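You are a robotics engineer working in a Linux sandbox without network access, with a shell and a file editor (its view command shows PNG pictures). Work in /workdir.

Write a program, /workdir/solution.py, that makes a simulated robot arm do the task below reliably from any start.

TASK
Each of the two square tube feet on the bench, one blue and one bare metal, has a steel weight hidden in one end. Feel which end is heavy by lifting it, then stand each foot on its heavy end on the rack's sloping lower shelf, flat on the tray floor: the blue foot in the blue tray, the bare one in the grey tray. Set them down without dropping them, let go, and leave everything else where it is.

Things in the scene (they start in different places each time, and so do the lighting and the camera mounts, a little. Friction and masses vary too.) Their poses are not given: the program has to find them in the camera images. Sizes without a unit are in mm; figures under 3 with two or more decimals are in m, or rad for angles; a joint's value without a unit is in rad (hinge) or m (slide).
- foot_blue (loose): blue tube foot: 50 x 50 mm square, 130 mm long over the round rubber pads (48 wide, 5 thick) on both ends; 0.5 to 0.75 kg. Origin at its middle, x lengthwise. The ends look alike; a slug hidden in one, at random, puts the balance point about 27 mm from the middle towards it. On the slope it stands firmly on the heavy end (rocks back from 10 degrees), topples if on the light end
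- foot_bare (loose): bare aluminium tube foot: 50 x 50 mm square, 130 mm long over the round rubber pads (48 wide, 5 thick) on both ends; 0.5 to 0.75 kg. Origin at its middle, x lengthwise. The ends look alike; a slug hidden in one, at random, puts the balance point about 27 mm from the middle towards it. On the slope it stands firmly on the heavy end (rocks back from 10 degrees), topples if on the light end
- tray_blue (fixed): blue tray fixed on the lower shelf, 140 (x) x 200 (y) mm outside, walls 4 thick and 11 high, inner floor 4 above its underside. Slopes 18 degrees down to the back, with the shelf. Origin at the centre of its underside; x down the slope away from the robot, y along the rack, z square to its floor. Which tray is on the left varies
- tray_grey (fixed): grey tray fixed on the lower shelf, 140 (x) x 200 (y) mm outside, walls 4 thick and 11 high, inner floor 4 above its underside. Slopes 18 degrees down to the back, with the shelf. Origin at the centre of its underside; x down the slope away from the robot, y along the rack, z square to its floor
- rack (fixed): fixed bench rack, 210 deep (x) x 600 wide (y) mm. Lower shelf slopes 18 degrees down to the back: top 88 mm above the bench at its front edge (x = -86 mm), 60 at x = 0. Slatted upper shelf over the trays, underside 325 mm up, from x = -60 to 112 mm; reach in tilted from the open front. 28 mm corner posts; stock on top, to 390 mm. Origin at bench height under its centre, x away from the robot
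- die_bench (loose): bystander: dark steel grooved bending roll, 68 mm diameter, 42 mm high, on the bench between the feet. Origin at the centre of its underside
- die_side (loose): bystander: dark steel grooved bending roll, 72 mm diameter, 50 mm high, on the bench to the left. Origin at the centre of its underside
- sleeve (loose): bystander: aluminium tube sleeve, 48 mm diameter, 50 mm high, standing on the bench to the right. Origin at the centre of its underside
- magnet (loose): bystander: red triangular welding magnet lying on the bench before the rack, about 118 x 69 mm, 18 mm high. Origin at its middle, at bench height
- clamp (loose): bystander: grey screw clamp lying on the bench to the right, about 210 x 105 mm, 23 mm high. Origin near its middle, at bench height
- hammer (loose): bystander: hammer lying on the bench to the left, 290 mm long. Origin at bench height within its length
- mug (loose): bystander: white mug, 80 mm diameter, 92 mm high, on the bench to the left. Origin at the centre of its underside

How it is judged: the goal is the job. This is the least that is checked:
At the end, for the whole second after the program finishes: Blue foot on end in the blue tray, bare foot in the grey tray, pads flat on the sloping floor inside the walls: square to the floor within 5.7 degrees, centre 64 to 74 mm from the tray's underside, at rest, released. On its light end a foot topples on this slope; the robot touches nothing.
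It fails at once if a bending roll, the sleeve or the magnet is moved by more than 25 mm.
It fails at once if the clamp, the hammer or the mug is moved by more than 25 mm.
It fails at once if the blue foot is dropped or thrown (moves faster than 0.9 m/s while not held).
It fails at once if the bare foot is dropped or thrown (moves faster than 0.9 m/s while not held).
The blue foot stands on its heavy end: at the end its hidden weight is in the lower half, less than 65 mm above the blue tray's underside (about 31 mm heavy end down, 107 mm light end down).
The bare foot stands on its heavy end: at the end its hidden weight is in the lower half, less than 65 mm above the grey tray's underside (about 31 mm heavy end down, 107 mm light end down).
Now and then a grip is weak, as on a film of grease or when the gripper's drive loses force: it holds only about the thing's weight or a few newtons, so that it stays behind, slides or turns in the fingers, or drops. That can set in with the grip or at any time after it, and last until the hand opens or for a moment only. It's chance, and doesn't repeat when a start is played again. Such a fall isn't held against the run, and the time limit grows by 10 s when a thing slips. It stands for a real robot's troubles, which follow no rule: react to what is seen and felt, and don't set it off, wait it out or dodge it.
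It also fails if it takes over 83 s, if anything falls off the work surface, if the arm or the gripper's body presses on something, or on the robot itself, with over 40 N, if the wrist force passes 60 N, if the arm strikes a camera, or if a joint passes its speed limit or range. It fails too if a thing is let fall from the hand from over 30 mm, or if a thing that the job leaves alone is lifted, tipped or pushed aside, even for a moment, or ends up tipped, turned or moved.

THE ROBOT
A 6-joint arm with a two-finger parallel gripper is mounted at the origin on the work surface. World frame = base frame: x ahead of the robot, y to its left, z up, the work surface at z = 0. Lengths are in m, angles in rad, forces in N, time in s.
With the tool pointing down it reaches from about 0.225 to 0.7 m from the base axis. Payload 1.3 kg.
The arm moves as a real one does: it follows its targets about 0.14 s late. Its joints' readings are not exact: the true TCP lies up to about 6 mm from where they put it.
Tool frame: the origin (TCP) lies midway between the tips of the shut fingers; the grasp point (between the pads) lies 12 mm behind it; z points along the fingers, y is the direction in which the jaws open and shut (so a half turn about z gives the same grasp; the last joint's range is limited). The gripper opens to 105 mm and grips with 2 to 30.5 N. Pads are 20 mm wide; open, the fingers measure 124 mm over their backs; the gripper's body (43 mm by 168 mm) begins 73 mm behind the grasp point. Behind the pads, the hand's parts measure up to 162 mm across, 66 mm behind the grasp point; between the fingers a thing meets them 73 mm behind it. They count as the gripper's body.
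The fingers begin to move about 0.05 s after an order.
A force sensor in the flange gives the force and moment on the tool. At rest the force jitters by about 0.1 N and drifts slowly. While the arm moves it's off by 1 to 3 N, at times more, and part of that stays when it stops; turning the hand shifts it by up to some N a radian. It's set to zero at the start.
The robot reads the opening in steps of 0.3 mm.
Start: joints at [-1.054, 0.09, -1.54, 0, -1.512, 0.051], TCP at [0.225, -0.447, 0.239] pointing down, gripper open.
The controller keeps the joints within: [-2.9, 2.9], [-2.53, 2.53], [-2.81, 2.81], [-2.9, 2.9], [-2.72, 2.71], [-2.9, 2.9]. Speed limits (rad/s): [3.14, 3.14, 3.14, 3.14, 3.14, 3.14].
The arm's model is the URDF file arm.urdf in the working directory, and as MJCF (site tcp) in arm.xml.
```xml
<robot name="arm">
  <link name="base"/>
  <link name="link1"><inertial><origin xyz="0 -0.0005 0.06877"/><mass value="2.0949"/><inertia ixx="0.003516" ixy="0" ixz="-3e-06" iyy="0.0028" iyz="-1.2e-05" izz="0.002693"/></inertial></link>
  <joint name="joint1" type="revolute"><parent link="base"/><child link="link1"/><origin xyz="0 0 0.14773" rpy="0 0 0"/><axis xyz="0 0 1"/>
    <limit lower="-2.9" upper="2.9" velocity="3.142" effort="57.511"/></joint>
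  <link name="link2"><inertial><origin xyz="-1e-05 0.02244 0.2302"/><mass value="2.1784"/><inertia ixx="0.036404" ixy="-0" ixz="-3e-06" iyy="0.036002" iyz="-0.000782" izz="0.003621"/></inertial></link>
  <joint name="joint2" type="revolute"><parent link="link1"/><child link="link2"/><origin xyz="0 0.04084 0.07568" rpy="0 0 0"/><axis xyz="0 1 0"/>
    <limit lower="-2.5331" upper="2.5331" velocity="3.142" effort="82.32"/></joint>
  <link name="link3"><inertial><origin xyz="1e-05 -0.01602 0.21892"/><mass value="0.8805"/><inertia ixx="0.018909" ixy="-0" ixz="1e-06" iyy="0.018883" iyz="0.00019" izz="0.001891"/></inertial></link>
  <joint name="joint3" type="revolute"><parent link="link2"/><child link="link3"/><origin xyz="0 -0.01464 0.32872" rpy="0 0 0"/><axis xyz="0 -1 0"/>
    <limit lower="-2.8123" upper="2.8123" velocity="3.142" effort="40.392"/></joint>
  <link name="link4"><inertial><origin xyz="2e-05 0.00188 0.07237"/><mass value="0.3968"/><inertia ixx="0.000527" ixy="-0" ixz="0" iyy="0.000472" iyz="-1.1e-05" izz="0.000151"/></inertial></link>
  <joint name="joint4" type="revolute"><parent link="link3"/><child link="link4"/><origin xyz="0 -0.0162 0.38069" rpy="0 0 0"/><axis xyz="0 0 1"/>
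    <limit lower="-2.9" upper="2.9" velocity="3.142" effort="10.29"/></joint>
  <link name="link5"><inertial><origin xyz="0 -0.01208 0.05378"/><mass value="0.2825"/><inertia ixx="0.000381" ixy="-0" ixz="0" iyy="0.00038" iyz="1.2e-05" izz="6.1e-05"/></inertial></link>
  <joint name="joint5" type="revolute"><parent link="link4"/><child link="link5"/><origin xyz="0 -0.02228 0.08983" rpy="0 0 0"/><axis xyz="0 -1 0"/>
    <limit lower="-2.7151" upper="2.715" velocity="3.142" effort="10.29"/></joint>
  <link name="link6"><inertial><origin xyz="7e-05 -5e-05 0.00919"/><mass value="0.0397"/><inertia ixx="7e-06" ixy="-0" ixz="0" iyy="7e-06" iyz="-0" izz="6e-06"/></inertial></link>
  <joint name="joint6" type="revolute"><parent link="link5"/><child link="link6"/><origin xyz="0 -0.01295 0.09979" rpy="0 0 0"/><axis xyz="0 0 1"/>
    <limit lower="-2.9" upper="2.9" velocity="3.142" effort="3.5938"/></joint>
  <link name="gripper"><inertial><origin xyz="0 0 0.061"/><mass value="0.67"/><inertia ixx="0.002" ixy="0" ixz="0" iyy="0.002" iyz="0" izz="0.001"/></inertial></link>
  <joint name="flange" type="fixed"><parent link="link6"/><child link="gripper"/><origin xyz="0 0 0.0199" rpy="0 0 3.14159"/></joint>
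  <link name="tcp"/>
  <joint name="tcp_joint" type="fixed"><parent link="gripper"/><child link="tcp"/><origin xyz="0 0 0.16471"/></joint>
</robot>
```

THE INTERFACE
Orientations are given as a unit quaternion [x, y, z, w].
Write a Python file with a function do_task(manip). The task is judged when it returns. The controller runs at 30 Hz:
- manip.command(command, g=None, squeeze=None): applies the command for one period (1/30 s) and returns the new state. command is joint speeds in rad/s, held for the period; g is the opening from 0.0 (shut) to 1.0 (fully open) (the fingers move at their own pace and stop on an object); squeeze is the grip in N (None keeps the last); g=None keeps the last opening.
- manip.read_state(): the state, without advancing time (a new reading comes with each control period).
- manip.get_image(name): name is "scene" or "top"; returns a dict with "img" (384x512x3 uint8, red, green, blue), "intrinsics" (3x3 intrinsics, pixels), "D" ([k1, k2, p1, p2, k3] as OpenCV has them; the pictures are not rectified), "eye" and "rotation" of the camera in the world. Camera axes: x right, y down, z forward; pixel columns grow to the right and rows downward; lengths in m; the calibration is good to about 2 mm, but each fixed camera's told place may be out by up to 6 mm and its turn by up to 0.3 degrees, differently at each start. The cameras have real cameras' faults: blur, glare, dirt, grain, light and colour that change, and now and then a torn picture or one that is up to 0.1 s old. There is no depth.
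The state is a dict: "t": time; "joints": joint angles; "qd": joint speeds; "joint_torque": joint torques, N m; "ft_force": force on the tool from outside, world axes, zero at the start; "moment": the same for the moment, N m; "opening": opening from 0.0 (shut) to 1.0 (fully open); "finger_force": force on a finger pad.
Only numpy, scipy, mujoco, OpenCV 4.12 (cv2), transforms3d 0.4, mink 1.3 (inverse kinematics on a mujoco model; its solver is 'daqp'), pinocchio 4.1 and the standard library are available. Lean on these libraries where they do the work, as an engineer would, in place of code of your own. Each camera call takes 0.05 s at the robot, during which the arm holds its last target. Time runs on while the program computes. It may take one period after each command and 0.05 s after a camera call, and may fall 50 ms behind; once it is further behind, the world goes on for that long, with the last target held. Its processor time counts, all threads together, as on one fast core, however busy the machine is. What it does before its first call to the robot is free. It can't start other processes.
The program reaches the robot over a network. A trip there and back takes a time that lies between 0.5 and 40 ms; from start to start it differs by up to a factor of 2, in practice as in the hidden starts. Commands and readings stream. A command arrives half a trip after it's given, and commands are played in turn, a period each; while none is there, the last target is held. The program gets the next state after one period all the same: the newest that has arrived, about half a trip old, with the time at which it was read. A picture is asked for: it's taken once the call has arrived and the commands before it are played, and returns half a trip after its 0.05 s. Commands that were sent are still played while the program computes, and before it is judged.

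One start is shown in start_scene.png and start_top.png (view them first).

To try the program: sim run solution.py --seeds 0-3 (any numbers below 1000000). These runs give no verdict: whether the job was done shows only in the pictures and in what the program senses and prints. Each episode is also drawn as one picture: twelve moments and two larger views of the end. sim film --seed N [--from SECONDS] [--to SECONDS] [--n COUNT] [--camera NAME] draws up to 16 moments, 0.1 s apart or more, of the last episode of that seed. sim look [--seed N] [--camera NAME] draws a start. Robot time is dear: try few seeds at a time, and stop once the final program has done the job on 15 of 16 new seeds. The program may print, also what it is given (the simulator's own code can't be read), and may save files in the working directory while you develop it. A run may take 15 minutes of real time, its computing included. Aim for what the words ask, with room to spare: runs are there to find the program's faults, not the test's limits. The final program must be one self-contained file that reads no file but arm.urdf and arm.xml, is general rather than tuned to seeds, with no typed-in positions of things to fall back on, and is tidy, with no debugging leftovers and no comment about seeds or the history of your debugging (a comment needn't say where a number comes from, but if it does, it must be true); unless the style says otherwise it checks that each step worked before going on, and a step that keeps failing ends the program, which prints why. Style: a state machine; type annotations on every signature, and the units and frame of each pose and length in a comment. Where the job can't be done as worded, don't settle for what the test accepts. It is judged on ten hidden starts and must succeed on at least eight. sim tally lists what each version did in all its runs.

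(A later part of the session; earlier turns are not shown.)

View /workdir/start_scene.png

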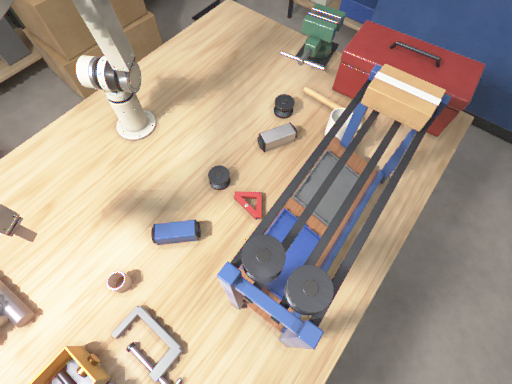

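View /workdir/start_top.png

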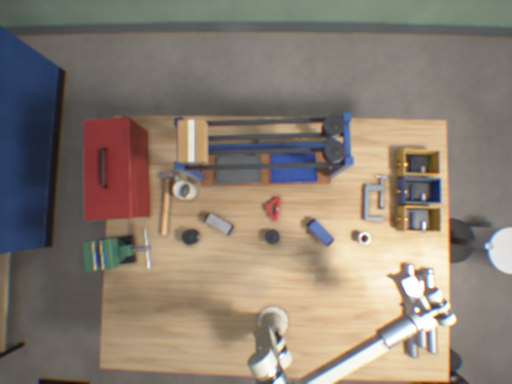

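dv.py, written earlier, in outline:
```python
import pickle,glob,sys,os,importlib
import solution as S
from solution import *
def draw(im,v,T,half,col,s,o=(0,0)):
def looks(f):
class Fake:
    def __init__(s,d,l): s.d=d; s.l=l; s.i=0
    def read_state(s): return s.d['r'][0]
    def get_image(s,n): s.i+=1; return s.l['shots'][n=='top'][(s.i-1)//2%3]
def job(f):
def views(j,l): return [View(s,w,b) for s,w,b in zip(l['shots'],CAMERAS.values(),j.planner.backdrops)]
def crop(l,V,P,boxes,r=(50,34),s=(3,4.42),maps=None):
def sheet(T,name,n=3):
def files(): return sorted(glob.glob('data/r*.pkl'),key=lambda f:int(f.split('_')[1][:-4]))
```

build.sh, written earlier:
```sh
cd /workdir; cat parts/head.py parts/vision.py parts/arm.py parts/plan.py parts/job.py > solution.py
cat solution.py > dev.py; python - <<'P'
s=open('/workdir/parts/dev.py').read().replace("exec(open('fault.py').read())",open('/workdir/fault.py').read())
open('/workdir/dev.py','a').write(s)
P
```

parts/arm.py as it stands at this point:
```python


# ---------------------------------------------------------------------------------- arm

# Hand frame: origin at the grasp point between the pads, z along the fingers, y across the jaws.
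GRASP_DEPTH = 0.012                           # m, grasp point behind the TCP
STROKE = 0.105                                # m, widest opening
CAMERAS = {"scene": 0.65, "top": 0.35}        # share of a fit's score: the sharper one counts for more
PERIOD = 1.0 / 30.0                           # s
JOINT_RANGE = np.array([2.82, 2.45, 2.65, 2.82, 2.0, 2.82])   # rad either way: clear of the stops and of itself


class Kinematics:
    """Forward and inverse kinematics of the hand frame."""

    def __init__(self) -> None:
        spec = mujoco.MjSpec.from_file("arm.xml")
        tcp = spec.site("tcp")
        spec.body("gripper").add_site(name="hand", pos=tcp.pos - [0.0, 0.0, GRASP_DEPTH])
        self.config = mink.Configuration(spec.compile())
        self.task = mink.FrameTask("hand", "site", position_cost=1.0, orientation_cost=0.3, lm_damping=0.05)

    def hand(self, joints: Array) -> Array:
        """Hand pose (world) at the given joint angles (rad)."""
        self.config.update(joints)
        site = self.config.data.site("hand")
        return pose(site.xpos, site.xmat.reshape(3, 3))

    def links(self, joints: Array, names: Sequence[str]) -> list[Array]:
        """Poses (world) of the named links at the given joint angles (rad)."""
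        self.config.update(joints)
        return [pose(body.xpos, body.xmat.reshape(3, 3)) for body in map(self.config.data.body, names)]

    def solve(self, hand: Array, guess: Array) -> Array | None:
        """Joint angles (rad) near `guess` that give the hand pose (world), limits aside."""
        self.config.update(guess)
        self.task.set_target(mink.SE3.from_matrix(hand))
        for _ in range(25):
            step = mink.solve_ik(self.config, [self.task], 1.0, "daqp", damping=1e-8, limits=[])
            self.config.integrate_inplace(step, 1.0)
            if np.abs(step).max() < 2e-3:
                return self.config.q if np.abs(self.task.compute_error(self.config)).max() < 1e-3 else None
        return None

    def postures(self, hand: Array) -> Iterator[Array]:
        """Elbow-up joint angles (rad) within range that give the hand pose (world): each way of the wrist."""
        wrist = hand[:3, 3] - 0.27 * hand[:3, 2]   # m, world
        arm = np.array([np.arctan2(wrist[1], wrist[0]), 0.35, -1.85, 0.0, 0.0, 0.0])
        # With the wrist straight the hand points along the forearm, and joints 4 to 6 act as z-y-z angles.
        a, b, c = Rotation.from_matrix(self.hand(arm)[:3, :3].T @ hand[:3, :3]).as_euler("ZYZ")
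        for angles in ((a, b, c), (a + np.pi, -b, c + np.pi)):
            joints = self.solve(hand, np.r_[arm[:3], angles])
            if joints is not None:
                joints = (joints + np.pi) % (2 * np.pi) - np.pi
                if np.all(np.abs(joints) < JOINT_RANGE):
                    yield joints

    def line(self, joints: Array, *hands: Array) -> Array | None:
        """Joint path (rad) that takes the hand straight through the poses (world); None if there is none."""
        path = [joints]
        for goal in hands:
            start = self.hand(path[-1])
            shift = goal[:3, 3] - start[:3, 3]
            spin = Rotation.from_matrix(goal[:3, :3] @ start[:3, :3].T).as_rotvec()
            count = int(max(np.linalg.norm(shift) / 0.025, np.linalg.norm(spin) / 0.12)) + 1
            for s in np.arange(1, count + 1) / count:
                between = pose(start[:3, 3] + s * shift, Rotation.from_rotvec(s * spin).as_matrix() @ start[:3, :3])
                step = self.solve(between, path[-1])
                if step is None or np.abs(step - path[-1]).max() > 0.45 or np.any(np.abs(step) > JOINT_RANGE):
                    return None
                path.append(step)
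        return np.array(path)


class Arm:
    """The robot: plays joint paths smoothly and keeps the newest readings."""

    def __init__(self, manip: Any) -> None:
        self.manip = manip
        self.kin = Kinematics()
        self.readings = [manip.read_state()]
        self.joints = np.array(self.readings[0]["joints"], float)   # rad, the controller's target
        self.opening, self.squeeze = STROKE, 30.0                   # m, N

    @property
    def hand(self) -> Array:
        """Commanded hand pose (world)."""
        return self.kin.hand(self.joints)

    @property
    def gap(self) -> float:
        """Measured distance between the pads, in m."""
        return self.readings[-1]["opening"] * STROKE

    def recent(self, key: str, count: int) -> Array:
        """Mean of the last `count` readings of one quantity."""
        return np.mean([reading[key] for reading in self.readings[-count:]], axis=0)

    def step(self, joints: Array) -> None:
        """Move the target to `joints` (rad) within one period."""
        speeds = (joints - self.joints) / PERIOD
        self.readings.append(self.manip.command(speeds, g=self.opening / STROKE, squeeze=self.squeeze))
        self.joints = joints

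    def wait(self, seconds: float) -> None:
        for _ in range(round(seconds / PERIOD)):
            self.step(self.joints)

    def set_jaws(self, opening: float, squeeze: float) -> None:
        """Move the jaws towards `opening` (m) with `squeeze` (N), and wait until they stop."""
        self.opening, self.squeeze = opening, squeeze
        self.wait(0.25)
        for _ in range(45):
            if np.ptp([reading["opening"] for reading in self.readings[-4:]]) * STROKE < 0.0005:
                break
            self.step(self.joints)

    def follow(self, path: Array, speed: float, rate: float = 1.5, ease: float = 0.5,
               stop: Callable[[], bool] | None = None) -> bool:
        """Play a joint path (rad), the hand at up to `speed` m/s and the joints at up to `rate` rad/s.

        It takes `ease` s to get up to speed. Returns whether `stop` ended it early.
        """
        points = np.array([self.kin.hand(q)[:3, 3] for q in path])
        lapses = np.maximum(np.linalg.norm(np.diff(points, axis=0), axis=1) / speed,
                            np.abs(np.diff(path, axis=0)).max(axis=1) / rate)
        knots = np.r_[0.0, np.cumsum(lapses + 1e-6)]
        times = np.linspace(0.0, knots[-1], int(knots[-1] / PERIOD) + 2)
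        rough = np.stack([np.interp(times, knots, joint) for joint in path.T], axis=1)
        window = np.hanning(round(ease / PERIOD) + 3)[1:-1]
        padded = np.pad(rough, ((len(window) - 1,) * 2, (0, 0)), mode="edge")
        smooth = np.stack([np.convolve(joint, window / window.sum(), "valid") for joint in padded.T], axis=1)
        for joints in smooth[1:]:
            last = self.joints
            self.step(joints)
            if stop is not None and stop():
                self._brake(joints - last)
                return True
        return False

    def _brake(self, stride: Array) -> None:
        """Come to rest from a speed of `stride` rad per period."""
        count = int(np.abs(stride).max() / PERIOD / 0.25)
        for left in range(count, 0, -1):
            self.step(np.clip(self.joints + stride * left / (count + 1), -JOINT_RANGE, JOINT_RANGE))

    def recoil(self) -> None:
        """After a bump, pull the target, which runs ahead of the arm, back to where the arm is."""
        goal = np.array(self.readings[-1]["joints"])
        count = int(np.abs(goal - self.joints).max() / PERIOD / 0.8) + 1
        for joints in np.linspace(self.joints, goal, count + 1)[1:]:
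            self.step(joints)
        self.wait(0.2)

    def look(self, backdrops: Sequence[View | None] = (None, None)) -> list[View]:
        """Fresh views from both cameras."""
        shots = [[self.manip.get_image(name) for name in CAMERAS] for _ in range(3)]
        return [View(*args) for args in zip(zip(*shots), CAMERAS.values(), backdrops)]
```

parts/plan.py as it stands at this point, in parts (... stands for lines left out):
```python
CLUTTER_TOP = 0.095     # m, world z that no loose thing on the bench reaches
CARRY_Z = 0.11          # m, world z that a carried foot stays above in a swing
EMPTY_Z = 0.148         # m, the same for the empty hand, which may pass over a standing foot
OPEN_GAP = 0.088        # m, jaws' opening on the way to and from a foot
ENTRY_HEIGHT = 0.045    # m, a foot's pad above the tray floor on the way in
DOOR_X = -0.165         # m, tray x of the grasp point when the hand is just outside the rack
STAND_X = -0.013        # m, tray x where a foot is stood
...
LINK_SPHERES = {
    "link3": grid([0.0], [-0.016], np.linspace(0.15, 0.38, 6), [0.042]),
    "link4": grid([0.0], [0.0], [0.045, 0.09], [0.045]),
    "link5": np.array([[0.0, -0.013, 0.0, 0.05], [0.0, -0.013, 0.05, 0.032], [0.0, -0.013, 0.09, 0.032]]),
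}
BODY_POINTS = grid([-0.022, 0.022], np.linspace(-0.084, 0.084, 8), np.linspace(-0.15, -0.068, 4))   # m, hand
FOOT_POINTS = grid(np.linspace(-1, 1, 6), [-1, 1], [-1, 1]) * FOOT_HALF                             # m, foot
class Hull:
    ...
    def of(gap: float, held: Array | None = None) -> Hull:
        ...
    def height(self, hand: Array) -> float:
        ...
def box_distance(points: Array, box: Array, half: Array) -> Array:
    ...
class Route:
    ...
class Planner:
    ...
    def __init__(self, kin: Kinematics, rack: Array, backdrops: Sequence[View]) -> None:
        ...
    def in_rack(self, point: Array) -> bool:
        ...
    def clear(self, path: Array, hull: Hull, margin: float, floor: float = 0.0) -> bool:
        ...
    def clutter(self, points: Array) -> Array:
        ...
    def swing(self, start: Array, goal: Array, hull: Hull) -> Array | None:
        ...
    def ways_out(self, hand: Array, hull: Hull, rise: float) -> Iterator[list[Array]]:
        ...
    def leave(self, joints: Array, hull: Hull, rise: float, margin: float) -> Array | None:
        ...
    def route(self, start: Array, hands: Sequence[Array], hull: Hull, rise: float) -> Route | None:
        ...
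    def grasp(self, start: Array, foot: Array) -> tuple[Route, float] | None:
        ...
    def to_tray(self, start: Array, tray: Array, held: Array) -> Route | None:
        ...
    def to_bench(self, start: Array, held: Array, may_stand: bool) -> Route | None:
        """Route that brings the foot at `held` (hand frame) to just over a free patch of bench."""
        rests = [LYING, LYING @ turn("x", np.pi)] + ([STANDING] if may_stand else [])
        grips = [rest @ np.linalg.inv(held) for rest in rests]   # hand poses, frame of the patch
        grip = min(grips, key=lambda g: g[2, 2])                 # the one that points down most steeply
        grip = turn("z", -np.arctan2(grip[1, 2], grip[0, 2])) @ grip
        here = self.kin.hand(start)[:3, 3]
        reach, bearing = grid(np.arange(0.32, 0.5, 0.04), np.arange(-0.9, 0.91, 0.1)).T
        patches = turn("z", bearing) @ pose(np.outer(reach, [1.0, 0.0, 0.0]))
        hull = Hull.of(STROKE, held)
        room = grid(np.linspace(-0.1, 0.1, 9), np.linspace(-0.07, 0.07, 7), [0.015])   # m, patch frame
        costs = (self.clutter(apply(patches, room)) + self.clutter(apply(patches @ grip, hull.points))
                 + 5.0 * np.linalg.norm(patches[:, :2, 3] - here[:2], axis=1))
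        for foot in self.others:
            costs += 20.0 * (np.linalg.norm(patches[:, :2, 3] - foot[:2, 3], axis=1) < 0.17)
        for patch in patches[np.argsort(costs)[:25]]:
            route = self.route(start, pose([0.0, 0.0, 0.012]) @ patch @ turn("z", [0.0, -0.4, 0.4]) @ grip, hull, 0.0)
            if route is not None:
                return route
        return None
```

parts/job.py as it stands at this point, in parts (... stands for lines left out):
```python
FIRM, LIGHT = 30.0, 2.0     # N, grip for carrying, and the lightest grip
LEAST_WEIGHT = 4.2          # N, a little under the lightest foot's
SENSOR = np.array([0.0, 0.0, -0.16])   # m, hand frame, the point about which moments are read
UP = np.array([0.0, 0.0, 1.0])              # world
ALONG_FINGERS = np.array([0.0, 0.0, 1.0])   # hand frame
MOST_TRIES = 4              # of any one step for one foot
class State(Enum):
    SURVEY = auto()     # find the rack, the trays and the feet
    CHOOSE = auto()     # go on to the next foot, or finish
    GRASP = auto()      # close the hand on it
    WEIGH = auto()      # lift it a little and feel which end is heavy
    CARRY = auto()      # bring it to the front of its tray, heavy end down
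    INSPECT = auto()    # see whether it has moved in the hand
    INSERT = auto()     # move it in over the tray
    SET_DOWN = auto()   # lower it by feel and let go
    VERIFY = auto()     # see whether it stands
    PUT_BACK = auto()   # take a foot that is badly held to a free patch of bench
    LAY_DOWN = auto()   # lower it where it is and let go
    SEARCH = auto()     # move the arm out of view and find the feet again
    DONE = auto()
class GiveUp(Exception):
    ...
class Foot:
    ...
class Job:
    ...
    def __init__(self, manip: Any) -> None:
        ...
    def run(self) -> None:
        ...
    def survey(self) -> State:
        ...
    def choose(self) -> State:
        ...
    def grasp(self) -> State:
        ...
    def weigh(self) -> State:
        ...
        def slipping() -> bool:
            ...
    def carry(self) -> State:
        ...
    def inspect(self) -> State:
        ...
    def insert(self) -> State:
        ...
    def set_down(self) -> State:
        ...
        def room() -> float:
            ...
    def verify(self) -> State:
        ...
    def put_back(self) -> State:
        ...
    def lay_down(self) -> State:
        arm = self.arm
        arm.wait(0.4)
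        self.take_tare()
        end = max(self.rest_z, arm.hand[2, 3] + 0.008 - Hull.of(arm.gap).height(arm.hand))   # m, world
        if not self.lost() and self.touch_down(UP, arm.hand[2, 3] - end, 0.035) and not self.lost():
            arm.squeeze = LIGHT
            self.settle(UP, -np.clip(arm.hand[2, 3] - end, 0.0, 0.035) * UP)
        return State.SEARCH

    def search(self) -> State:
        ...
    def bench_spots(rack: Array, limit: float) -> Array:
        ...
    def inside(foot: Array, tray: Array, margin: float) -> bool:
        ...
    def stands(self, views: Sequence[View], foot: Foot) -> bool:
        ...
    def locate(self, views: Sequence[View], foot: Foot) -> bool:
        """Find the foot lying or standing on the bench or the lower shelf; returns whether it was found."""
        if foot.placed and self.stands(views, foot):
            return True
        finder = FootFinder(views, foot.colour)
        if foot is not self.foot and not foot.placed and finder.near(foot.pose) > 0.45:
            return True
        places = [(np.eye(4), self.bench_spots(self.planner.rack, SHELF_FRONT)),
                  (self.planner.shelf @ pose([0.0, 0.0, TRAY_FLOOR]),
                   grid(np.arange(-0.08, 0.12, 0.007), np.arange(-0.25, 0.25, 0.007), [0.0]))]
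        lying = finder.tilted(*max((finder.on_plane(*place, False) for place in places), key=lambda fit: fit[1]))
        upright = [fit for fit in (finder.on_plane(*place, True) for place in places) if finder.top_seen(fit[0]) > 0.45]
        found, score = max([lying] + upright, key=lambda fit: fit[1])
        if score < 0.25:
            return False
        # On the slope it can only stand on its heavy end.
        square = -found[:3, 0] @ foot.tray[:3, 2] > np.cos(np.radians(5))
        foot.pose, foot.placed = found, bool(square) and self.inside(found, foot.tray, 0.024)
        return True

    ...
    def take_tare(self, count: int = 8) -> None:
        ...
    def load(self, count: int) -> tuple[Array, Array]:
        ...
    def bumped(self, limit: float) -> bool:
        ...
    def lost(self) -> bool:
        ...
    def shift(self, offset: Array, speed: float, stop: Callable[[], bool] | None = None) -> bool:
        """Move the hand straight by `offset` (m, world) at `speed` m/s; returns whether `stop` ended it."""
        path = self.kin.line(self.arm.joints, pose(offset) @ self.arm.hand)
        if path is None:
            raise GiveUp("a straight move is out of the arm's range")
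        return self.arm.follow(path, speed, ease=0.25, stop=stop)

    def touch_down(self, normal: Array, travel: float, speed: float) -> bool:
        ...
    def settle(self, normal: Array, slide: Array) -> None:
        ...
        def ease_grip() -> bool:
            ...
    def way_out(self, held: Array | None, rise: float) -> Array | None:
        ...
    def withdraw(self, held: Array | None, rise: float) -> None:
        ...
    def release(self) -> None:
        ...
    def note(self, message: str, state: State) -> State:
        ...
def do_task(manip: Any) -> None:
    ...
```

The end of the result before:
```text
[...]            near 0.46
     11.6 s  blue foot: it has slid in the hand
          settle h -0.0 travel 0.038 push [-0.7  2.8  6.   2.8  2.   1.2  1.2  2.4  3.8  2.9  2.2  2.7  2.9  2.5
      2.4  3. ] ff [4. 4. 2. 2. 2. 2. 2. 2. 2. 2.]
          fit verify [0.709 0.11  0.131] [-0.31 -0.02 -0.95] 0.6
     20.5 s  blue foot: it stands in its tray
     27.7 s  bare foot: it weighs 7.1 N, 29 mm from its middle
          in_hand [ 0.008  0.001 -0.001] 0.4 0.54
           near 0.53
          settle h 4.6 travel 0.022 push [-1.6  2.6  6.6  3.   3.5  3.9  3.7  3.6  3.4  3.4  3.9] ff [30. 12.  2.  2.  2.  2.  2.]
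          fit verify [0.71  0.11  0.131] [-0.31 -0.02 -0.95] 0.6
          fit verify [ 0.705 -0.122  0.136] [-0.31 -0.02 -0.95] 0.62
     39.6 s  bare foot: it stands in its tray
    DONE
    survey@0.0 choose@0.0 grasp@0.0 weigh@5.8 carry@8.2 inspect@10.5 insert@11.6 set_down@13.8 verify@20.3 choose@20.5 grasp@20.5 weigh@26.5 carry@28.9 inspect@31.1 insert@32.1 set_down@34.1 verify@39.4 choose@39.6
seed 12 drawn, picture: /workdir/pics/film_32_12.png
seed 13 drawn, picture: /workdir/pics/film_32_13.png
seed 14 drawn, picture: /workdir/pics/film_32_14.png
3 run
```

```bash
cd /workdir; sim film --seed 12 --from 12 --to 24 --n 16 --camera scene; cat > d7.py <<'E'
from dv import *
f=[f for f in files() if '87140294' in f][-1]; j,d,L=job(f)
l=[l for l in L if l['state']=='search'][0]
cv2.imwrite('pics/b.png',cv2.resize(np.hstack([s[0]['img'] for s in l['shots']])[...,::-1],None,fx=1.8,fy=1.8))
for tag in ('87140294','63754000'):
    f=[f for f in files() if tag in f][-1]; d,L=looks(f)
    k=[e for e in d['ev'] if e[0]=='lay_down'][0][1]
    for r in d['r'][k:k+260:12]: H=j.kin.hand(r['joints']); print(round(r['t'],2),H[:3,3],H[:3,2],r['joints'],r['ft_force'],round(r['opening']*105))
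E
python d7.py; ls -t pics | head -3
```

View /workdir/pics/b.png

```text
picture: /workdir/pics/part_2_12.png
13.49 [0.258 0.258 0.213] [ 0.304  0.115 -0.946] [ 1.    -0.596 -2.235 -0.206 -1.239 -2.492] [ 0.503  1.518 -7.26 ] 50
13.89 [0.255 0.26  0.214] [ 0.298  0.126 -0.946] [ 1.001 -0.602 -2.236 -0.195 -1.239 -2.501] [ 1.022  1.827 -6.328] 50
14.29 [0.255 0.26  0.209] [ 0.299  0.128 -0.946] [ 1.001 -0.603 -2.246 -0.195 -1.227 -2.501] [ 1.231  1.377 -6.186] 50
14.69 [0.255 0.261 0.196] [ 0.3    0.131 -0.945] [ 1.001 -0.601 -2.273 -0.197 -1.196 -2.493] [ 0.879  2.555 -6.847] 50
15.09 [0.255 0.261 0.181] [ 0.299  0.128 -0.946] [ 1.001 -0.591 -2.299 -0.2   -1.164 -2.486] [ 0.736  1.745 -6.595] 50
15.49 [0.255 0.261 0.167] [ 0.299  0.128 -0.946] [ 1.001 -0.583 -2.325 -0.203 -1.131 -2.479] [ 0.886  2.615 -6.626] 50
15.89 [0.255 0.261 0.153] [ 0.299  0.128 -0.946] [ 1.001 -0.573 -2.349 -0.207 -1.097 -2.471] [ 0.756  2.173 -6.737] 50
16.29 [0.255 0.261 0.139] [ 0.299  0.128 -0.946] [ 1.001 -0.56  -2.372 -0.21  -1.063 -2.463] [ 0.992  1.678 -6.391] 50
16.69 [0.255 0.261 0.125] [ 0.299  0.128 -0.946] [ 1.001 -0.545 -2.394 -0.215 -1.027 -2.454] [ 1.585  1.229 -5.948] 50
17.09 [0.255 0.261 0.111] [ 0.299  0.128 -0.946] [ 1.001 -0.528 -2.414 -0.22  -0.99  -2.444] [ 0.925  1.991 -6.917] 50
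17.49 [0.255 0.261 0.097] [ 0.299  0.128 -0.946] [ 1.    -0.508 -2.433 -0.226 -0.952 -2.434] [ 0.263  1.531 -6.49 ] 50
17.89 [0.257 0.263 0.086] [ 0.304  0.133 -0.943] [ 1.    -0.486 -2.446 -0.235 -0.911 -2.423] [2.862 1.18  1.09 ] 50
18.29 [0.256 0.261 0.078] [ 0.301  0.129 -0.945] [ 0.999 -0.474 -2.456 -0.237 -0.894 -2.417] [3.239 0.262 3.991] 50
18.69 [0.256 0.261 0.07 ] [ 0.299  0.128 -0.946] [ 0.999 -0.459 -2.465 -0.24  -0.873 -2.411] [0.865 1.089 5.169] 50
19.09 [0.256 0.261 0.063] [ 0.299  0.128 -0.946] [ 0.999 -0.446 -2.473 -0.245 -0.852 -2.404] [0.29  2.05  4.872] 50
19.49 [0.255 0.261 0.055] [ 0.299  0.127 -0.946] [ 1.    -0.43  -2.48  -0.25  -0.83  -2.397] [0.54  2.159 4.513] 50
19.89 [0.256 0.261 0.052] [ 0.301  0.128 -0.945] [ 1.    -0.42  -2.483 -0.255 -0.817 -2.392] [0.714 0.661 5.199] 50
20.29 [0.256 0.26  0.051] [ 0.298  0.124 -0.946] [ 1.    -0.42  -2.483 -0.254 -0.822 -2.393] [-1.12   0.958  5.642] 51
20.69 [0.255 0.26  0.052] [ 0.298  0.125 -0.946] [ 1.    -0.423 -2.483 -0.253 -0.823 -2.393] [0.093 1.709 0.069] 88
21.09 [0.256 0.262 0.064] [ 0.3    0.127 -0.945] [ 1.    -0.443 -2.469 -0.247 -0.854 -2.403] [1.296 2.95  0.976] 88
21.49 [0.257 0.263 0.124] [ 0.302  0.13  -0.944] [ 1.    -0.538 -2.392 -0.219 -1.016 -2.45 ] [ 2.408  2.64  -0.416] 88
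21.89 [0.257 0.262 0.174] [ 0.303  0.132 -0.944] [ 1.001 -0.584 -2.311 -0.204 -1.139 -2.48 ] [1.026 2.118 0.035] 88
13.55 [0.25  0.256 0.196] [ 0.479  0.192 -0.857] [ 1.135 -0.796 -2.447 -0.405 -1.112 -2.288] [ 1.318  1.045 -5.651] 50
b.png
part_2_12.png
film_32_14.png
```

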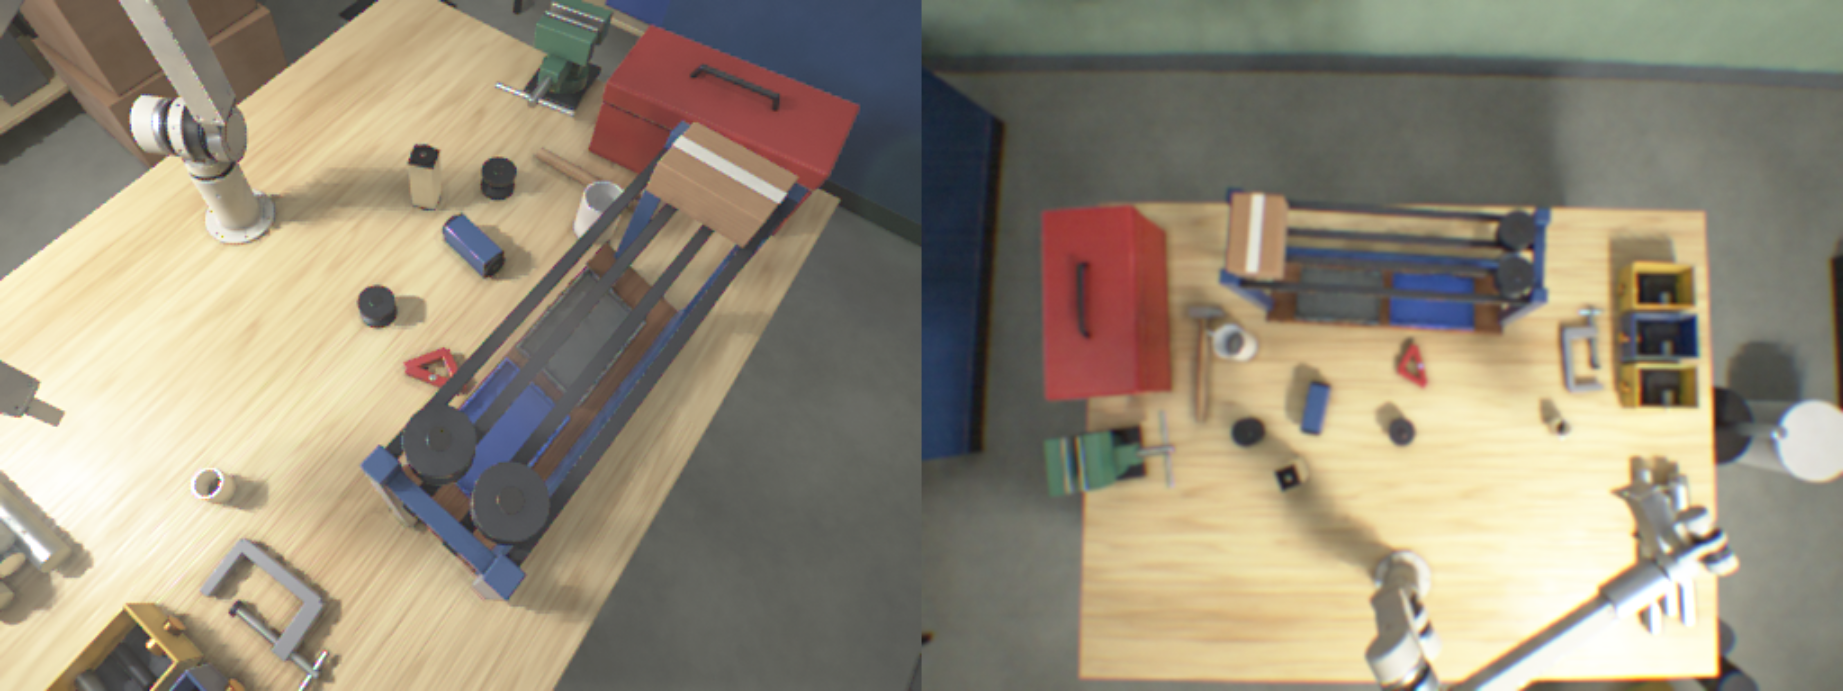

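```bash
cd /workdir; python - <<'E'
def rep(a,b):
    global s
    assert s.count(a)==1,(a,s.count(a))
    s=s.replace(a,b)
s=open('parts/arm.py').read()
rep('''    def line(self, joints: Array, *hands: Array) -> Array | None:
        """Joint path (rad) that takes the hand straight through the poses (world); None if there is none."""
''','''    def line(self, joints: Array, *hands: Array, partly: bool = False) -> Array | None:
        """Joint path (rad) that takes the hand straight through the poses (world).

        Where the arm cannot follow, the result is None, or with `partly` the path up to there.
        """
''')
rep("                    return None\n                path.append","                    return np.array(path) if partly and len(path) > 1 else None\n                path.append")
open('parts/arm.py','w').write(s)
s=open('parts/plan.py').read()
rep("+ 5.0 * np.linalg.norm(patches[:, :2, 3] - here[:2], axis=1))","+ 5.0 * np.linalg.norm(patches[:, :2, 3] - here[:2], axis=1) - 12.0 * reach)   # near the base is cramped")
open('parts/plan.py','w').write(s)
s=open('parts/job.py').read()
rep("pose(offset) @ self.arm.hand)\n","pose(offset) @ self.arm.hand, partly=True)\n")
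rep("arm.hand[2, 3] - end, 0.035) and","arm.hand[2, 3] - end, 0.045) and")
rep("0.0, 0.035) * UP)","0.0, 0.028) * UP)")
a=s.index('        lying = finder.tilted'); b=s.index('        if score < 0.25:')
s=s[:a]+'''        found, score = max((finder.on_plane(*place, standing=False) for place in places), key=lambda fit: fit[1])
        # Standing, a foot shows little but its dark top, so that counts extra.
        upright, evidence = max(((fit, fit_score * 1.4 * finder.top_seen(fit)) for fit, fit_score in
                                 (finder.on_plane(*place, standing=True) for place in places)), key=lambda fit: fit[1])
        found, score = (upright, evidence) if evidence > score else finder.tilted(found, score)
'''+s[b:]
rep("        if score < 0.25:\n            return False","        if score < 0.2:\n            return False")
open('parts/job.py','w').write(s)
E
sh build.sh
cat > d8.py <<'E'
from dv import *
for name in ('on_plane','top_seen','tilted'):
    def w(self,*a,f=getattr(FootFinder,name),name=name,**k):
        r=f(self,*a,**k); print(name[:3],'%.2f'%(r if name=='top_seen' else r[1]),end=' '); return r
    setattr(FootFinder,name,w)
for f in files()[int(sys.argv[1]):]:
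    sys.stdout=open(os.devnull,'w'); j,d,L=job(f); sys.stdout=sys.__stdout__; last=None
    for l in L:
        if l['state']!='search' or (last and l['t']-last<4.5): 
            if l['state']=='search': last=l['t']
            continue
        last=l['t']; V=views(j,l); j.foot=[x for x in j.feet if x.colour==l['colour']][0]
        for ft in sorted(j.feet,key=lambda x:x is j.foot):
            if ft is not j.foot: sys.stdout=open(os.devnull,'w')
            print(f[6:],round(l['t']),ft.colour,end=' '); ok=j.locate(V,ft); print(ok,ft.placed,ft.pose[:3,3],ft.pose[:3,0]); sys.stdout=sys.__stdout__
            for v in V: v.ignore(ft.pose)
E
OPENBLAS_NUM_THREADS=1 python d8.py 0
```

```text
87140294_14.pkl 21 bare on_ 0.05 on_ 0.16 on_ 0.05 top 0.00 on_ 0.32 top 0.80 True True [0.708 0.151 0.134] [-0.309  0.016 -0.951]
87140294_14.pkl 49 bare on_ 0.33 top 0.81 True True [0.708 0.151 0.134] [-0.309  0.016 -0.951]
63754000_15.pkl 39 blue on_ 0.02 on_ 0.46 on_ 0.03 top 0.00 on_ 0.43 top 0.77 til 0.57 True False [ 0.8   -0.033  0.081] [0.951 0.236 0.197]
41686135_16.pkl 21 bare on_ 0.04 on_ 0.50 on_ 0.04 top 0.00 on_ 0.33 top 0.20 til 0.55 True False [ 0.804 -0.08   0.07 ] [ 0.947 -0.155  0.28 ]
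41686135_16.pkl 48 blue on_ 0.03 on_ 0.22 on_ 0.02 top 0.00 on_ 0.54 top 0.74 True False [ 0.695 -0.08   0.135] [-0.308  0.022 -0.951]
65127030_18.pkl 20 bare on_ 0.03 on_ 0.23 on_ 0.02 top 0.00 on_ 0.27 top 0.74 True True [0.705 0.099 0.135] [-0.309  0.007 -0.951]
65127030_18.pkl 43 blue on_ 0.03 on_ 0.44 on_ 0.02 top 0.00 on_ 0.30 top 0.35 til 0.50 True False [ 0.816 -0.079  0.08 ] [0.924 0.182 0.337]
51389710_20.pkl 34 blue on_ 0.03 on_ 0.20 on_ 0.03 top 0.01 on_ 0.35 top 0.79 True False [ 0.714 -0.155  0.132] [-0.309  0.003 -0.951]
09823807_22.pkl 18 blue on_ 0.22 on_ 0.46 on_ 0.20 top 0.03 on_ 0.65 top 0.91 True True [0.683 0.117 0.139] [-0.309 -0.017 -0.951]
41686135_23.pkl 13 bare on_ 0.16 on_ 0.02 on_ 0.36 top 0.84 on_ 0.01 top 0.00 True False [ 0.426 -0.229  0.065] [ 0.  0. -1.]
41686135_23.pkl 26 bare on_ 0.20 on_ 0.12 on_ 0.42 top 0.85 on_ 0.04 top 0.00 True False [ 0.546 -0.063  0.065] [-0. -0. -1.]
41686135_23.pkl 32 bare on_ 0.20 on_ 0.11 on_ 0.42 top 0.84 on_ 0.04 top 0.00 True False [ 0.546 -0.064  0.065] [ 0. -0. -1.]
41686135_23.pkl 38 bare on_ 0.20 on_ 0.11 on_ 0.42 top 0.85 on_ 0.04 top 0.00 True False [ 0.546 -0.064  0.065] [ 0.  0. -1.]
87140294_24.pkl 12 bare on_ 0.67 on_ 0.09 on_ 0.17 top 0.16 on_ 0.03 top 0.00 til 0.67 True False [ 0.541 -0.117  0.025] [0.334 0.942 0.   ]
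41686135_27.pkl 14 bare on_ 0.18 on_ 0.02 on_ 0.37 top 0.84 on_ 0.01 top 0.00 True False [ 0.424 -0.228  0.065] [-0.  0. -1.]
41686135_27.pkl 45 blue on_ 0.49 on_ 0.13 on_ 0.19 top 0.18 on_ 0.11 top 0.33 til 0.49 True False [0.593 0.111 0.025] [0.261 0.965 0.   ]
09823807_28.pkl 23 blue on_ 0.12 on_ 0.53 on_ 0.07 top 0.00 on_ 0.39 top 0.30 til 0.69 True False [0.794 0.123 0.082] [0.97  0.154 0.187]
09823807_28.pkl 45 blue on_ 0.14 on_ 0.55 on_ 0.05 top 0.06 on_ 0.44 top 0.40 til 0.69 True False [0.791 0.122 0.082] [0.975 0.129 0.183]
87140294_31.pkl 24 bare on_ 0.14 on_ 0.02 on_ 0.39 top 0.92 on_ 0.01 top 0.00 True False [0.276 0.26  0.065] [ 0. -0. -1.]
87140294_31.pkl 53 bare on_ 0.14 on_ 0.07 on_ 0.39 top 0.93 on_ 0.08 top 0.11 True False [0.276 0.26  0.065] [ 0.  0. -1.]
87140294_31.pkl 64 bare on_ 0.14 on_ 0.07 on_ 0.39 top 0.93 on_ 0.08 top 0.11 True False [0.276 0.26  0.065] [-0.  0. -1.]
87140294_31.pkl 75 bare on_ 0.14 on_ 0.07 on_ 0.39 top 0.93 on_ 0.08 top 0.11 True False [0.276 0.26  0.065] [ 0.  0. -1.]
```

```bash
cd /workdir; python - <<'E'
def rep(a,b):
    global s
    assert s.count(a)==1,(a,s.count(a))
    s=s.replace(a,b)
s=open('parts/job.py').read()
a=s.index('        places = [(np.eye(4)'); b=s.index('        found, score = (upright')
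s=s[:a]+'''        bench = (np.eye(4), self.bench_spots(self.planner.rack, SHELF_FRONT))
        floor = self.planner.shelf @ pose([0.0, 0.0, TRAY_FLOOR])
        spots = grid(np.arange(-0.08, 0.12, 0.007), np.arange(-0.25, 0.25, 0.007), [0.0])   # m, shelf
        lying = [finder.on_plane(*place, standing=False) for place in (bench, (floor, spots))]
        standing = [finder.on_plane(*place, standing=True) for place in (bench, (floor, spots[spots[:, 0] < 0.04]))]
        found, score = max(lying, key=lambda fit: fit[1])
        # Standing, a foot shows little but its dark top, so that counts extra.
        upright, evidence = max(((fit, 1.4 * finder.top_seen(fit) * s) for fit, s in standing), key=lambda fit: fit[1])
'''+s[b:]
open('parts/job.py','w').write(s)
s=open('parts/dev.py').read()
rep("    if LEAN:\n        def car","    LEAN=LEANS.get(tag,[])\n    if LEAN:\n        def car")
rep("LEAN=[]\n","LEANS={}\n")
open('parts/dev.py','w').write(s)
E
cat > fault.py <<'E'
FAULT={'87140294':[('carry',1,0.3,0.15,4.)],'63754000':[('carry',1,0.6,0.12,4.)]}
LEANS={'09823807':[-32]}
E
sh build.sh;  sim run dev.py --seeds 12-14 | grep -v -e "fit search" -e top_seen
```

```text
seed 12: ran (61.18 s, 1.27 s of it while the program computed)
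  peaks (forces smoothed over 0.04 s; joint_speed as a share of its limit): {'wrist_N': 17.06, 'joint_speed': 0.57}
  printed:
    tag 87140294
          fit survey [0.427 0.217 0.025] [-0.98  0.2   0.  ] 0.67
          fit survey [ 0.459 -0.243  0.025] [0.51 0.86 0.  ] 0.63
      7.2 s  bare foot: it weighs 7.4 N, 27 mm from its middle
       INJECT ('carry', 1, 0.3, 0.15, 4.0) 8.74
          in_hand [0.018 0.007 0.021] -75.1 0.65
           near 0.19
     11.8 s  bare foot: it has turned 75 degrees in the hand
          settle h -142.5 travel 0.028 push [ 7.6  3.3  4.3  4.   4.2  4.1  3.9  4.2 15.3 14.  12.6] ff [30.  2.  2.  2.  2.  2.  2.]
           near 0.68
     23.2 s  bare foot: found it again
          in_hand [0.014 0.004 0.003] 0.4 0.51
           near 0.51
          settle h 1.7 travel 0.026 push [-1.1  4.   4.8  3.6  2.5  3.4  3.5  3.   3.4  3.1  3.5  3.5] ff [30.  9.  2.  2.  2.  2.  2.  2.]
          fit verify [0.705 0.153 0.134] [-0.31  0.02 -0.95] 0.32
     41.8 s  bare foot: it stands in its tray
     48.2 s  blue foot: it weighs 6.4 N, 15 mm from its middle
          in_hand [ 0.018 -0.    -0.003] 1.5 0.54
           near 0.52
          settle h 10.2 travel 0.013 push [-0.4  4.   5.9  3.4  3.4  3.6  3.6  3.7] ff [30.  9.  2.  2.  2.]
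          fit verify [ 0.691 -0.068  0.135] [-0.31  0.02 -0.95] 0.44
          fit verify [0.706 0.153 0.134] [-0.31  0.02 -0.95] 0.34
     59.2 s  blue foot: it stands in its tray
    DONE
    survey@0.0 choose@0.0 grasp@0.0 weigh@5.9 carry@8.4 inspect@10.8 put_back@11.8 lay_down@13.9 search@19.3 choose@23.2 grasp@23.2 weigh@28.7 carry@31.2 inspect@33.0 insert@34.0 set_down@36.0 verify@41.6 choose@41.8 grasp@41.8 weigh@47.0 carry@49.4 inspect@51.5 insert@52.5 set_down@54.5 verify@59.0 choose@59.2
seed 13: ran (67.59 s, 1.41 s of it while the program computed)
  peaks (forces smoothed over 0.04 s; joint_speed as a share of its limit): {'wrist_N': 20.38, 'joint_speed': 0.57}
  printed:
    tag 63754000
          fit survey [0.435 0.255 0.025] [1.   0.08 0.  ] 0.66
          fit survey [ 0.415 -0.195  0.025] [0.04 1.   0.  ] 0.6
      6.9 s  bare foot: it weighs 6.1 N, 22 mm from its middle
       INJECT ('carry', 1, 0.6, 0.12, 4.0) 8.66
          in_hand [-0.003 -0.003  0.011] -57.7 0.61
           near 0.29
     11.7 s  bare foot: it has turned 58 degrees in the hand
          settle h -135.1 travel 0.028 push [8.3 3.4 4.1 3.9 4.1 4.  3.8 3.9 3.7 3.6 3.8 3.8 4.4] ff [30.  2.  2.  2.  2.  2.  2.  2.]
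           near 0.66
     22.9 s  bare foot: found it again
     26.6 s  bare foot: the hand met something on its way in
           near 0.67
     29.1 s  bare foot: found it again
          in_hand [ 0.013 -0.001 -0.006] 6.5 0.54
           near 0.52
          settle h 11.8 travel 0.037 push [0.4 4.7 4.  2.6 3.4 3.5 3.6 3.9 4.  3.5 3.3 3.6 3.1 3.4 3.3 3.3] ff [30.  7.  2.  2.  2.  2.  2.  2.  2.  2.]
          fit verify [0.708 0.157 0.135] [-0.31  0.01 -0.95] 0.56
     47.7 s  bare foot: it stands in its tray
     54.1 s  blue foot: it weighs 6.9 N, 23 mm from its middle
          in_hand [ 0.017 -0.004  0.001] 0.6 0.51
           near 0.5
          settle h 5.8 travel 0.017 push [-1.4  3.   5.5  3.3  2.8  3.9  3.7  3.1  3.3] ff [29. 12.  2.  2.  2.  2.]
          fit verify [ 0.698 -0.078  0.135] [-0.31  0.01 -0.95] 0.59
          fit verify [0.708 0.155 0.135] [-0.31  0.01 -0.95] 0.55
     65.7 s  blue foot: it stands in its tray
    DONE
    survey@0.0 choose@0.0 grasp@0.0 weigh@5.6 carry@8.1 inspect@10.7 put_back@11.7 lay_down@13.5 search@19.0 choose@22.9 grasp@22.9 search@26.6 choose@29.1 grasp@29.1 weigh@34.6 carry@37.1 inspect@38.8 insert@39.8 set_down@41.8 verify@47.5 choose@47.7 grasp@47.7 weigh@52.9 carry@55.3 inspect@57.5 insert@58.4 set_down@60.5 verify@65.5 choose@65.7
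seed 14: stopped at 83.00 s: out of time (83.0 s, 1.74 s of it while the program computed)
  peaks (forces smoothed over 0.04 s; joint_speed as a share of its limit): {'wrist_N': 8.61, 'joint_speed': 0.55}
  printed:
    tag 09823807
          fit survey [ 0.442 -0.178  0.025] [0.12 0.99 0.  ] 0.61
          fit survey [0.444 0.219 0.025] [-0.97  0.24  0.  ] 0.65
      7.1 s  blue foot: it weighs 6.4 N, 23 mm from its middle
       LEAN -32
          in_hand [ 0.015  0.006 -0.002] 29.7 0.66
           near 0.34
     16.5 s  blue foot: it has turned -30 degrees in the hand
          (inspect said State.PUT_BACK )
          settle h 13.6 travel 0.025 push [-1.1  2.4  5.8  2.7  1.5  1.8  1.4  1.  -0.4 -1.4 -1.4 -2. ] ff [30. 13.  2.  2.  2.  2.  2.  2.]
          fit verify [0.734 0.123 0.123] [-0.31 -0.02 -0.95] 0.34
     23.8 s  blue foot: the blue foot is not seen standing
           near 0.65
           tilted (array([0.728, 0.128, 0.082]), array([ 0.9 ,  0.33, -0.3 ]), 0.56)
     27.1 s  blue foot: found it again
     34.7 s  bare foot: it weighs 7.0 N, 29 mm from its middle
          in_hand [ 0.014  0.004 -0.002] 2.0 0.51
           near 0.5
          (inspect said State.INSERT )
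          settle h 4.7 travel 0.022 push [-1.   3.8  6.6  3.   3.6  3.2  3.8  2.9  3.   3.6  4.1] ff [30.  9.  2.  2.  2.  2.  2.]
          fit verify [ 0.703 -0.124  0.137] [-0.31 -0.02 -0.95] 0.59
     46.5 s  bare foot: it stands in its tray
          settle h -181.8 travel 0.000 push [ 0.7 -2.6 -2.1 -2.3] ff [30.  2.  2.]
           tilted (array([0.44 , 0.19 , 0.025]), array([0.68, 0.74, 0.  ]), 0.68)
     65.8 s  blue foot: found it again
     73.9 s  blue foot: it weighs 6.1 N, 26 mm from its middle
          in_hand [ 0.007 -0.006 -0.   ] 3.1 0.65
           near 0.64
          (inspect said State.INSERT )
          settle h 5.6 travel 0.019 push [-0.6  3.4  6.4  2.9  3.7  3.6  3.   3.5  3.1  3.5] ff [30.  9.  2.  2.  2.  2.]
seed 12 drawn, picture: /workdir/pics/film_35_12.png
seed 13 drawn, picture: /workdir/pics/film_35_13.png
seed 14 drawn, picture: /workdir/pics/film_35_14.png
3 run
```

```bash
cd /workdir; cat > d9.py <<'E'
from dv import *
f=[f for f in files() if '63754000' in f][-1]; j,d,L=job(f)
k=[e for e in d['ev'] if e[0]=='search'][1][1]
for r in d['r'][k-45:k+4:2]: H=j.kin.hand(r['joints']); print(round(r['t'],2),H[:3,3],H[:3,2],r['ft_force'],r['moment'])
B=[]
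for l in L:
    if l['state']=='search':
        V=views(j,l); j.foot=j.feet[1]
        for ft in j.feet:
            j.locate(V,ft)
            for v in V: v.ignore(ft.pose)
        print(ft.pose); B.append(crop(l,V,ft.pose[:3,3],[(ft.pose,(0,0,255))]))
sheet(B,'pics/b.png',2)
E
python d9.py
```

View /workdir/pics/b.png

```text
25.17 [ 0.439 -0.103  0.176] [-0.511 -0.689 -0.514] [ 6.772  1.258 -0.136] [ 0.387 -0.119  0.078]
25.23 [ 0.441 -0.1    0.175] [-0.507 -0.697 -0.506] [ 6.328  0.535 -1.127] [ 0.379 -0.103  0.091]
25.3 [ 0.442 -0.099  0.176] [-0.506 -0.7   -0.504] [ 6.854  0.675 -0.426] [ 0.348 -0.098  0.088]
25.37 [ 0.442 -0.099  0.176] [-0.505 -0.701 -0.503] [ 6.329  0.562 -0.761] [ 0.345 -0.097  0.091]
25.43 [ 0.442 -0.099  0.176] [-0.505 -0.702 -0.503] [ 6.683  0.15  -0.546] [ 0.339 -0.076  0.078]
25.5 [ 0.443 -0.099  0.176] [-0.505 -0.702 -0.503] [ 6.583  0.189 -0.624] [ 0.345 -0.102  0.086]
25.57 [ 0.443 -0.099  0.176] [-0.504 -0.702 -0.502] [ 6.56   0.217 -0.863] [ 0.338 -0.074  0.085]
25.63 [ 0.443 -0.099  0.176] [-0.504 -0.703 -0.502] [ 6.774  0.143 -0.553] [ 0.328 -0.079  0.088]
25.7 [ 0.443 -0.099  0.176] [-0.504 -0.703 -0.502] [ 6.859  0.45  -0.643] [ 0.348 -0.081  0.082]
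25.77 [ 0.443 -0.099  0.175] [-0.504 -0.703 -0.502] [ 6.727  0.431 -0.037] [ 0.336 -0.072  0.073]
25.83 [ 0.443 -0.098  0.175] [-0.505 -0.703 -0.501] [6.453 0.544 0.158] [ 0.33  -0.06   0.056]
25.9 [ 0.443 -0.098  0.173] [-0.503 -0.704 -0.501] [ 6.057  0.292 -0.347] [ 0.311 -0.066  0.066]
25.97 [ 0.444 -0.098  0.17 ] [-0.502 -0.704 -0.502] [ 6.646  0.893 -0.225] [ 0.314 -0.074  0.053]
26.03 [ 0.445 -0.098  0.166] [-0.501 -0.704 -0.504] [ 6.591  0.41  -1.228] [ 0.308 -0.089  0.081]
26.1 [ 0.445 -0.098  0.16 ] [-0.501 -0.704 -0.504] [ 5.798  0.465 -0.883] [ 0.326 -0.07   0.064]
26.17 [ 0.444 -0.098  0.155] [-0.502 -0.704 -0.503] [ 7.492  1.222 -1.267] [ 0.339 -0.09   0.079]
26.23 [ 0.444 -0.098  0.149] [-0.503 -0.704 -0.502] [ 7.595  0.486 -1.474] [ 0.348 -0.089  0.091]
26.3 [ 0.444 -0.098  0.144] [-0.503 -0.704 -0.502] [6.659 0.07  0.168] [ 0.348 -0.078  0.064]
26.37 [ 0.443 -0.098  0.139] [-0.503 -0.704 -0.501] [6.775 0.286 5.383] [-0.733  0.197  0.165]
26.43 [ 0.444 -0.099  0.137] [-0.503 -0.707 -0.496] [ 5.811 -0.608 17.023] [-2.516  0.879  0.097]
26.5 [ 0.444 -0.1    0.136] [-0.502 -0.71  -0.494] [ 6.361 -1.651 21.175] [-3.283  1.131  0.114]
26.57 [ 0.445 -0.099  0.136] [-0.502 -0.709 -0.495] [ 5.866 -0.019 13.452] [-1.961  0.739 -0.011]
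26.63 [ 0.445 -0.099  0.137] [-0.503 -0.709 -0.494] [ 5.824 -0.009  9.636] [-1.285  0.511 -0.012]
26.7 [ 0.444 -0.099  0.137] [-0.504 -0.709 -0.494] [ 6.128 -0.071  8.807] [-1.137  0.465  0.001]
26.77 [ 0.444 -0.099  0.137] [-0.504 -0.709 -0.493] [6.114 0.229 8.622] [-1.092  0.42   0.037]
[[ 0.    -0.812  0.583  0.472]
 [ 0.     0.583  0.812 -0.1  ]
 [-1.    -0.     0.     0.065]
 [ 0.     0.     0.     1.   ]]
[[-0.    -0.805  0.594  0.472]
 [ 0.     0.594  0.805 -0.099]
 [-1.     0.     0.     0.065]
 [ 0.     0.     0.     1.   ]]
```

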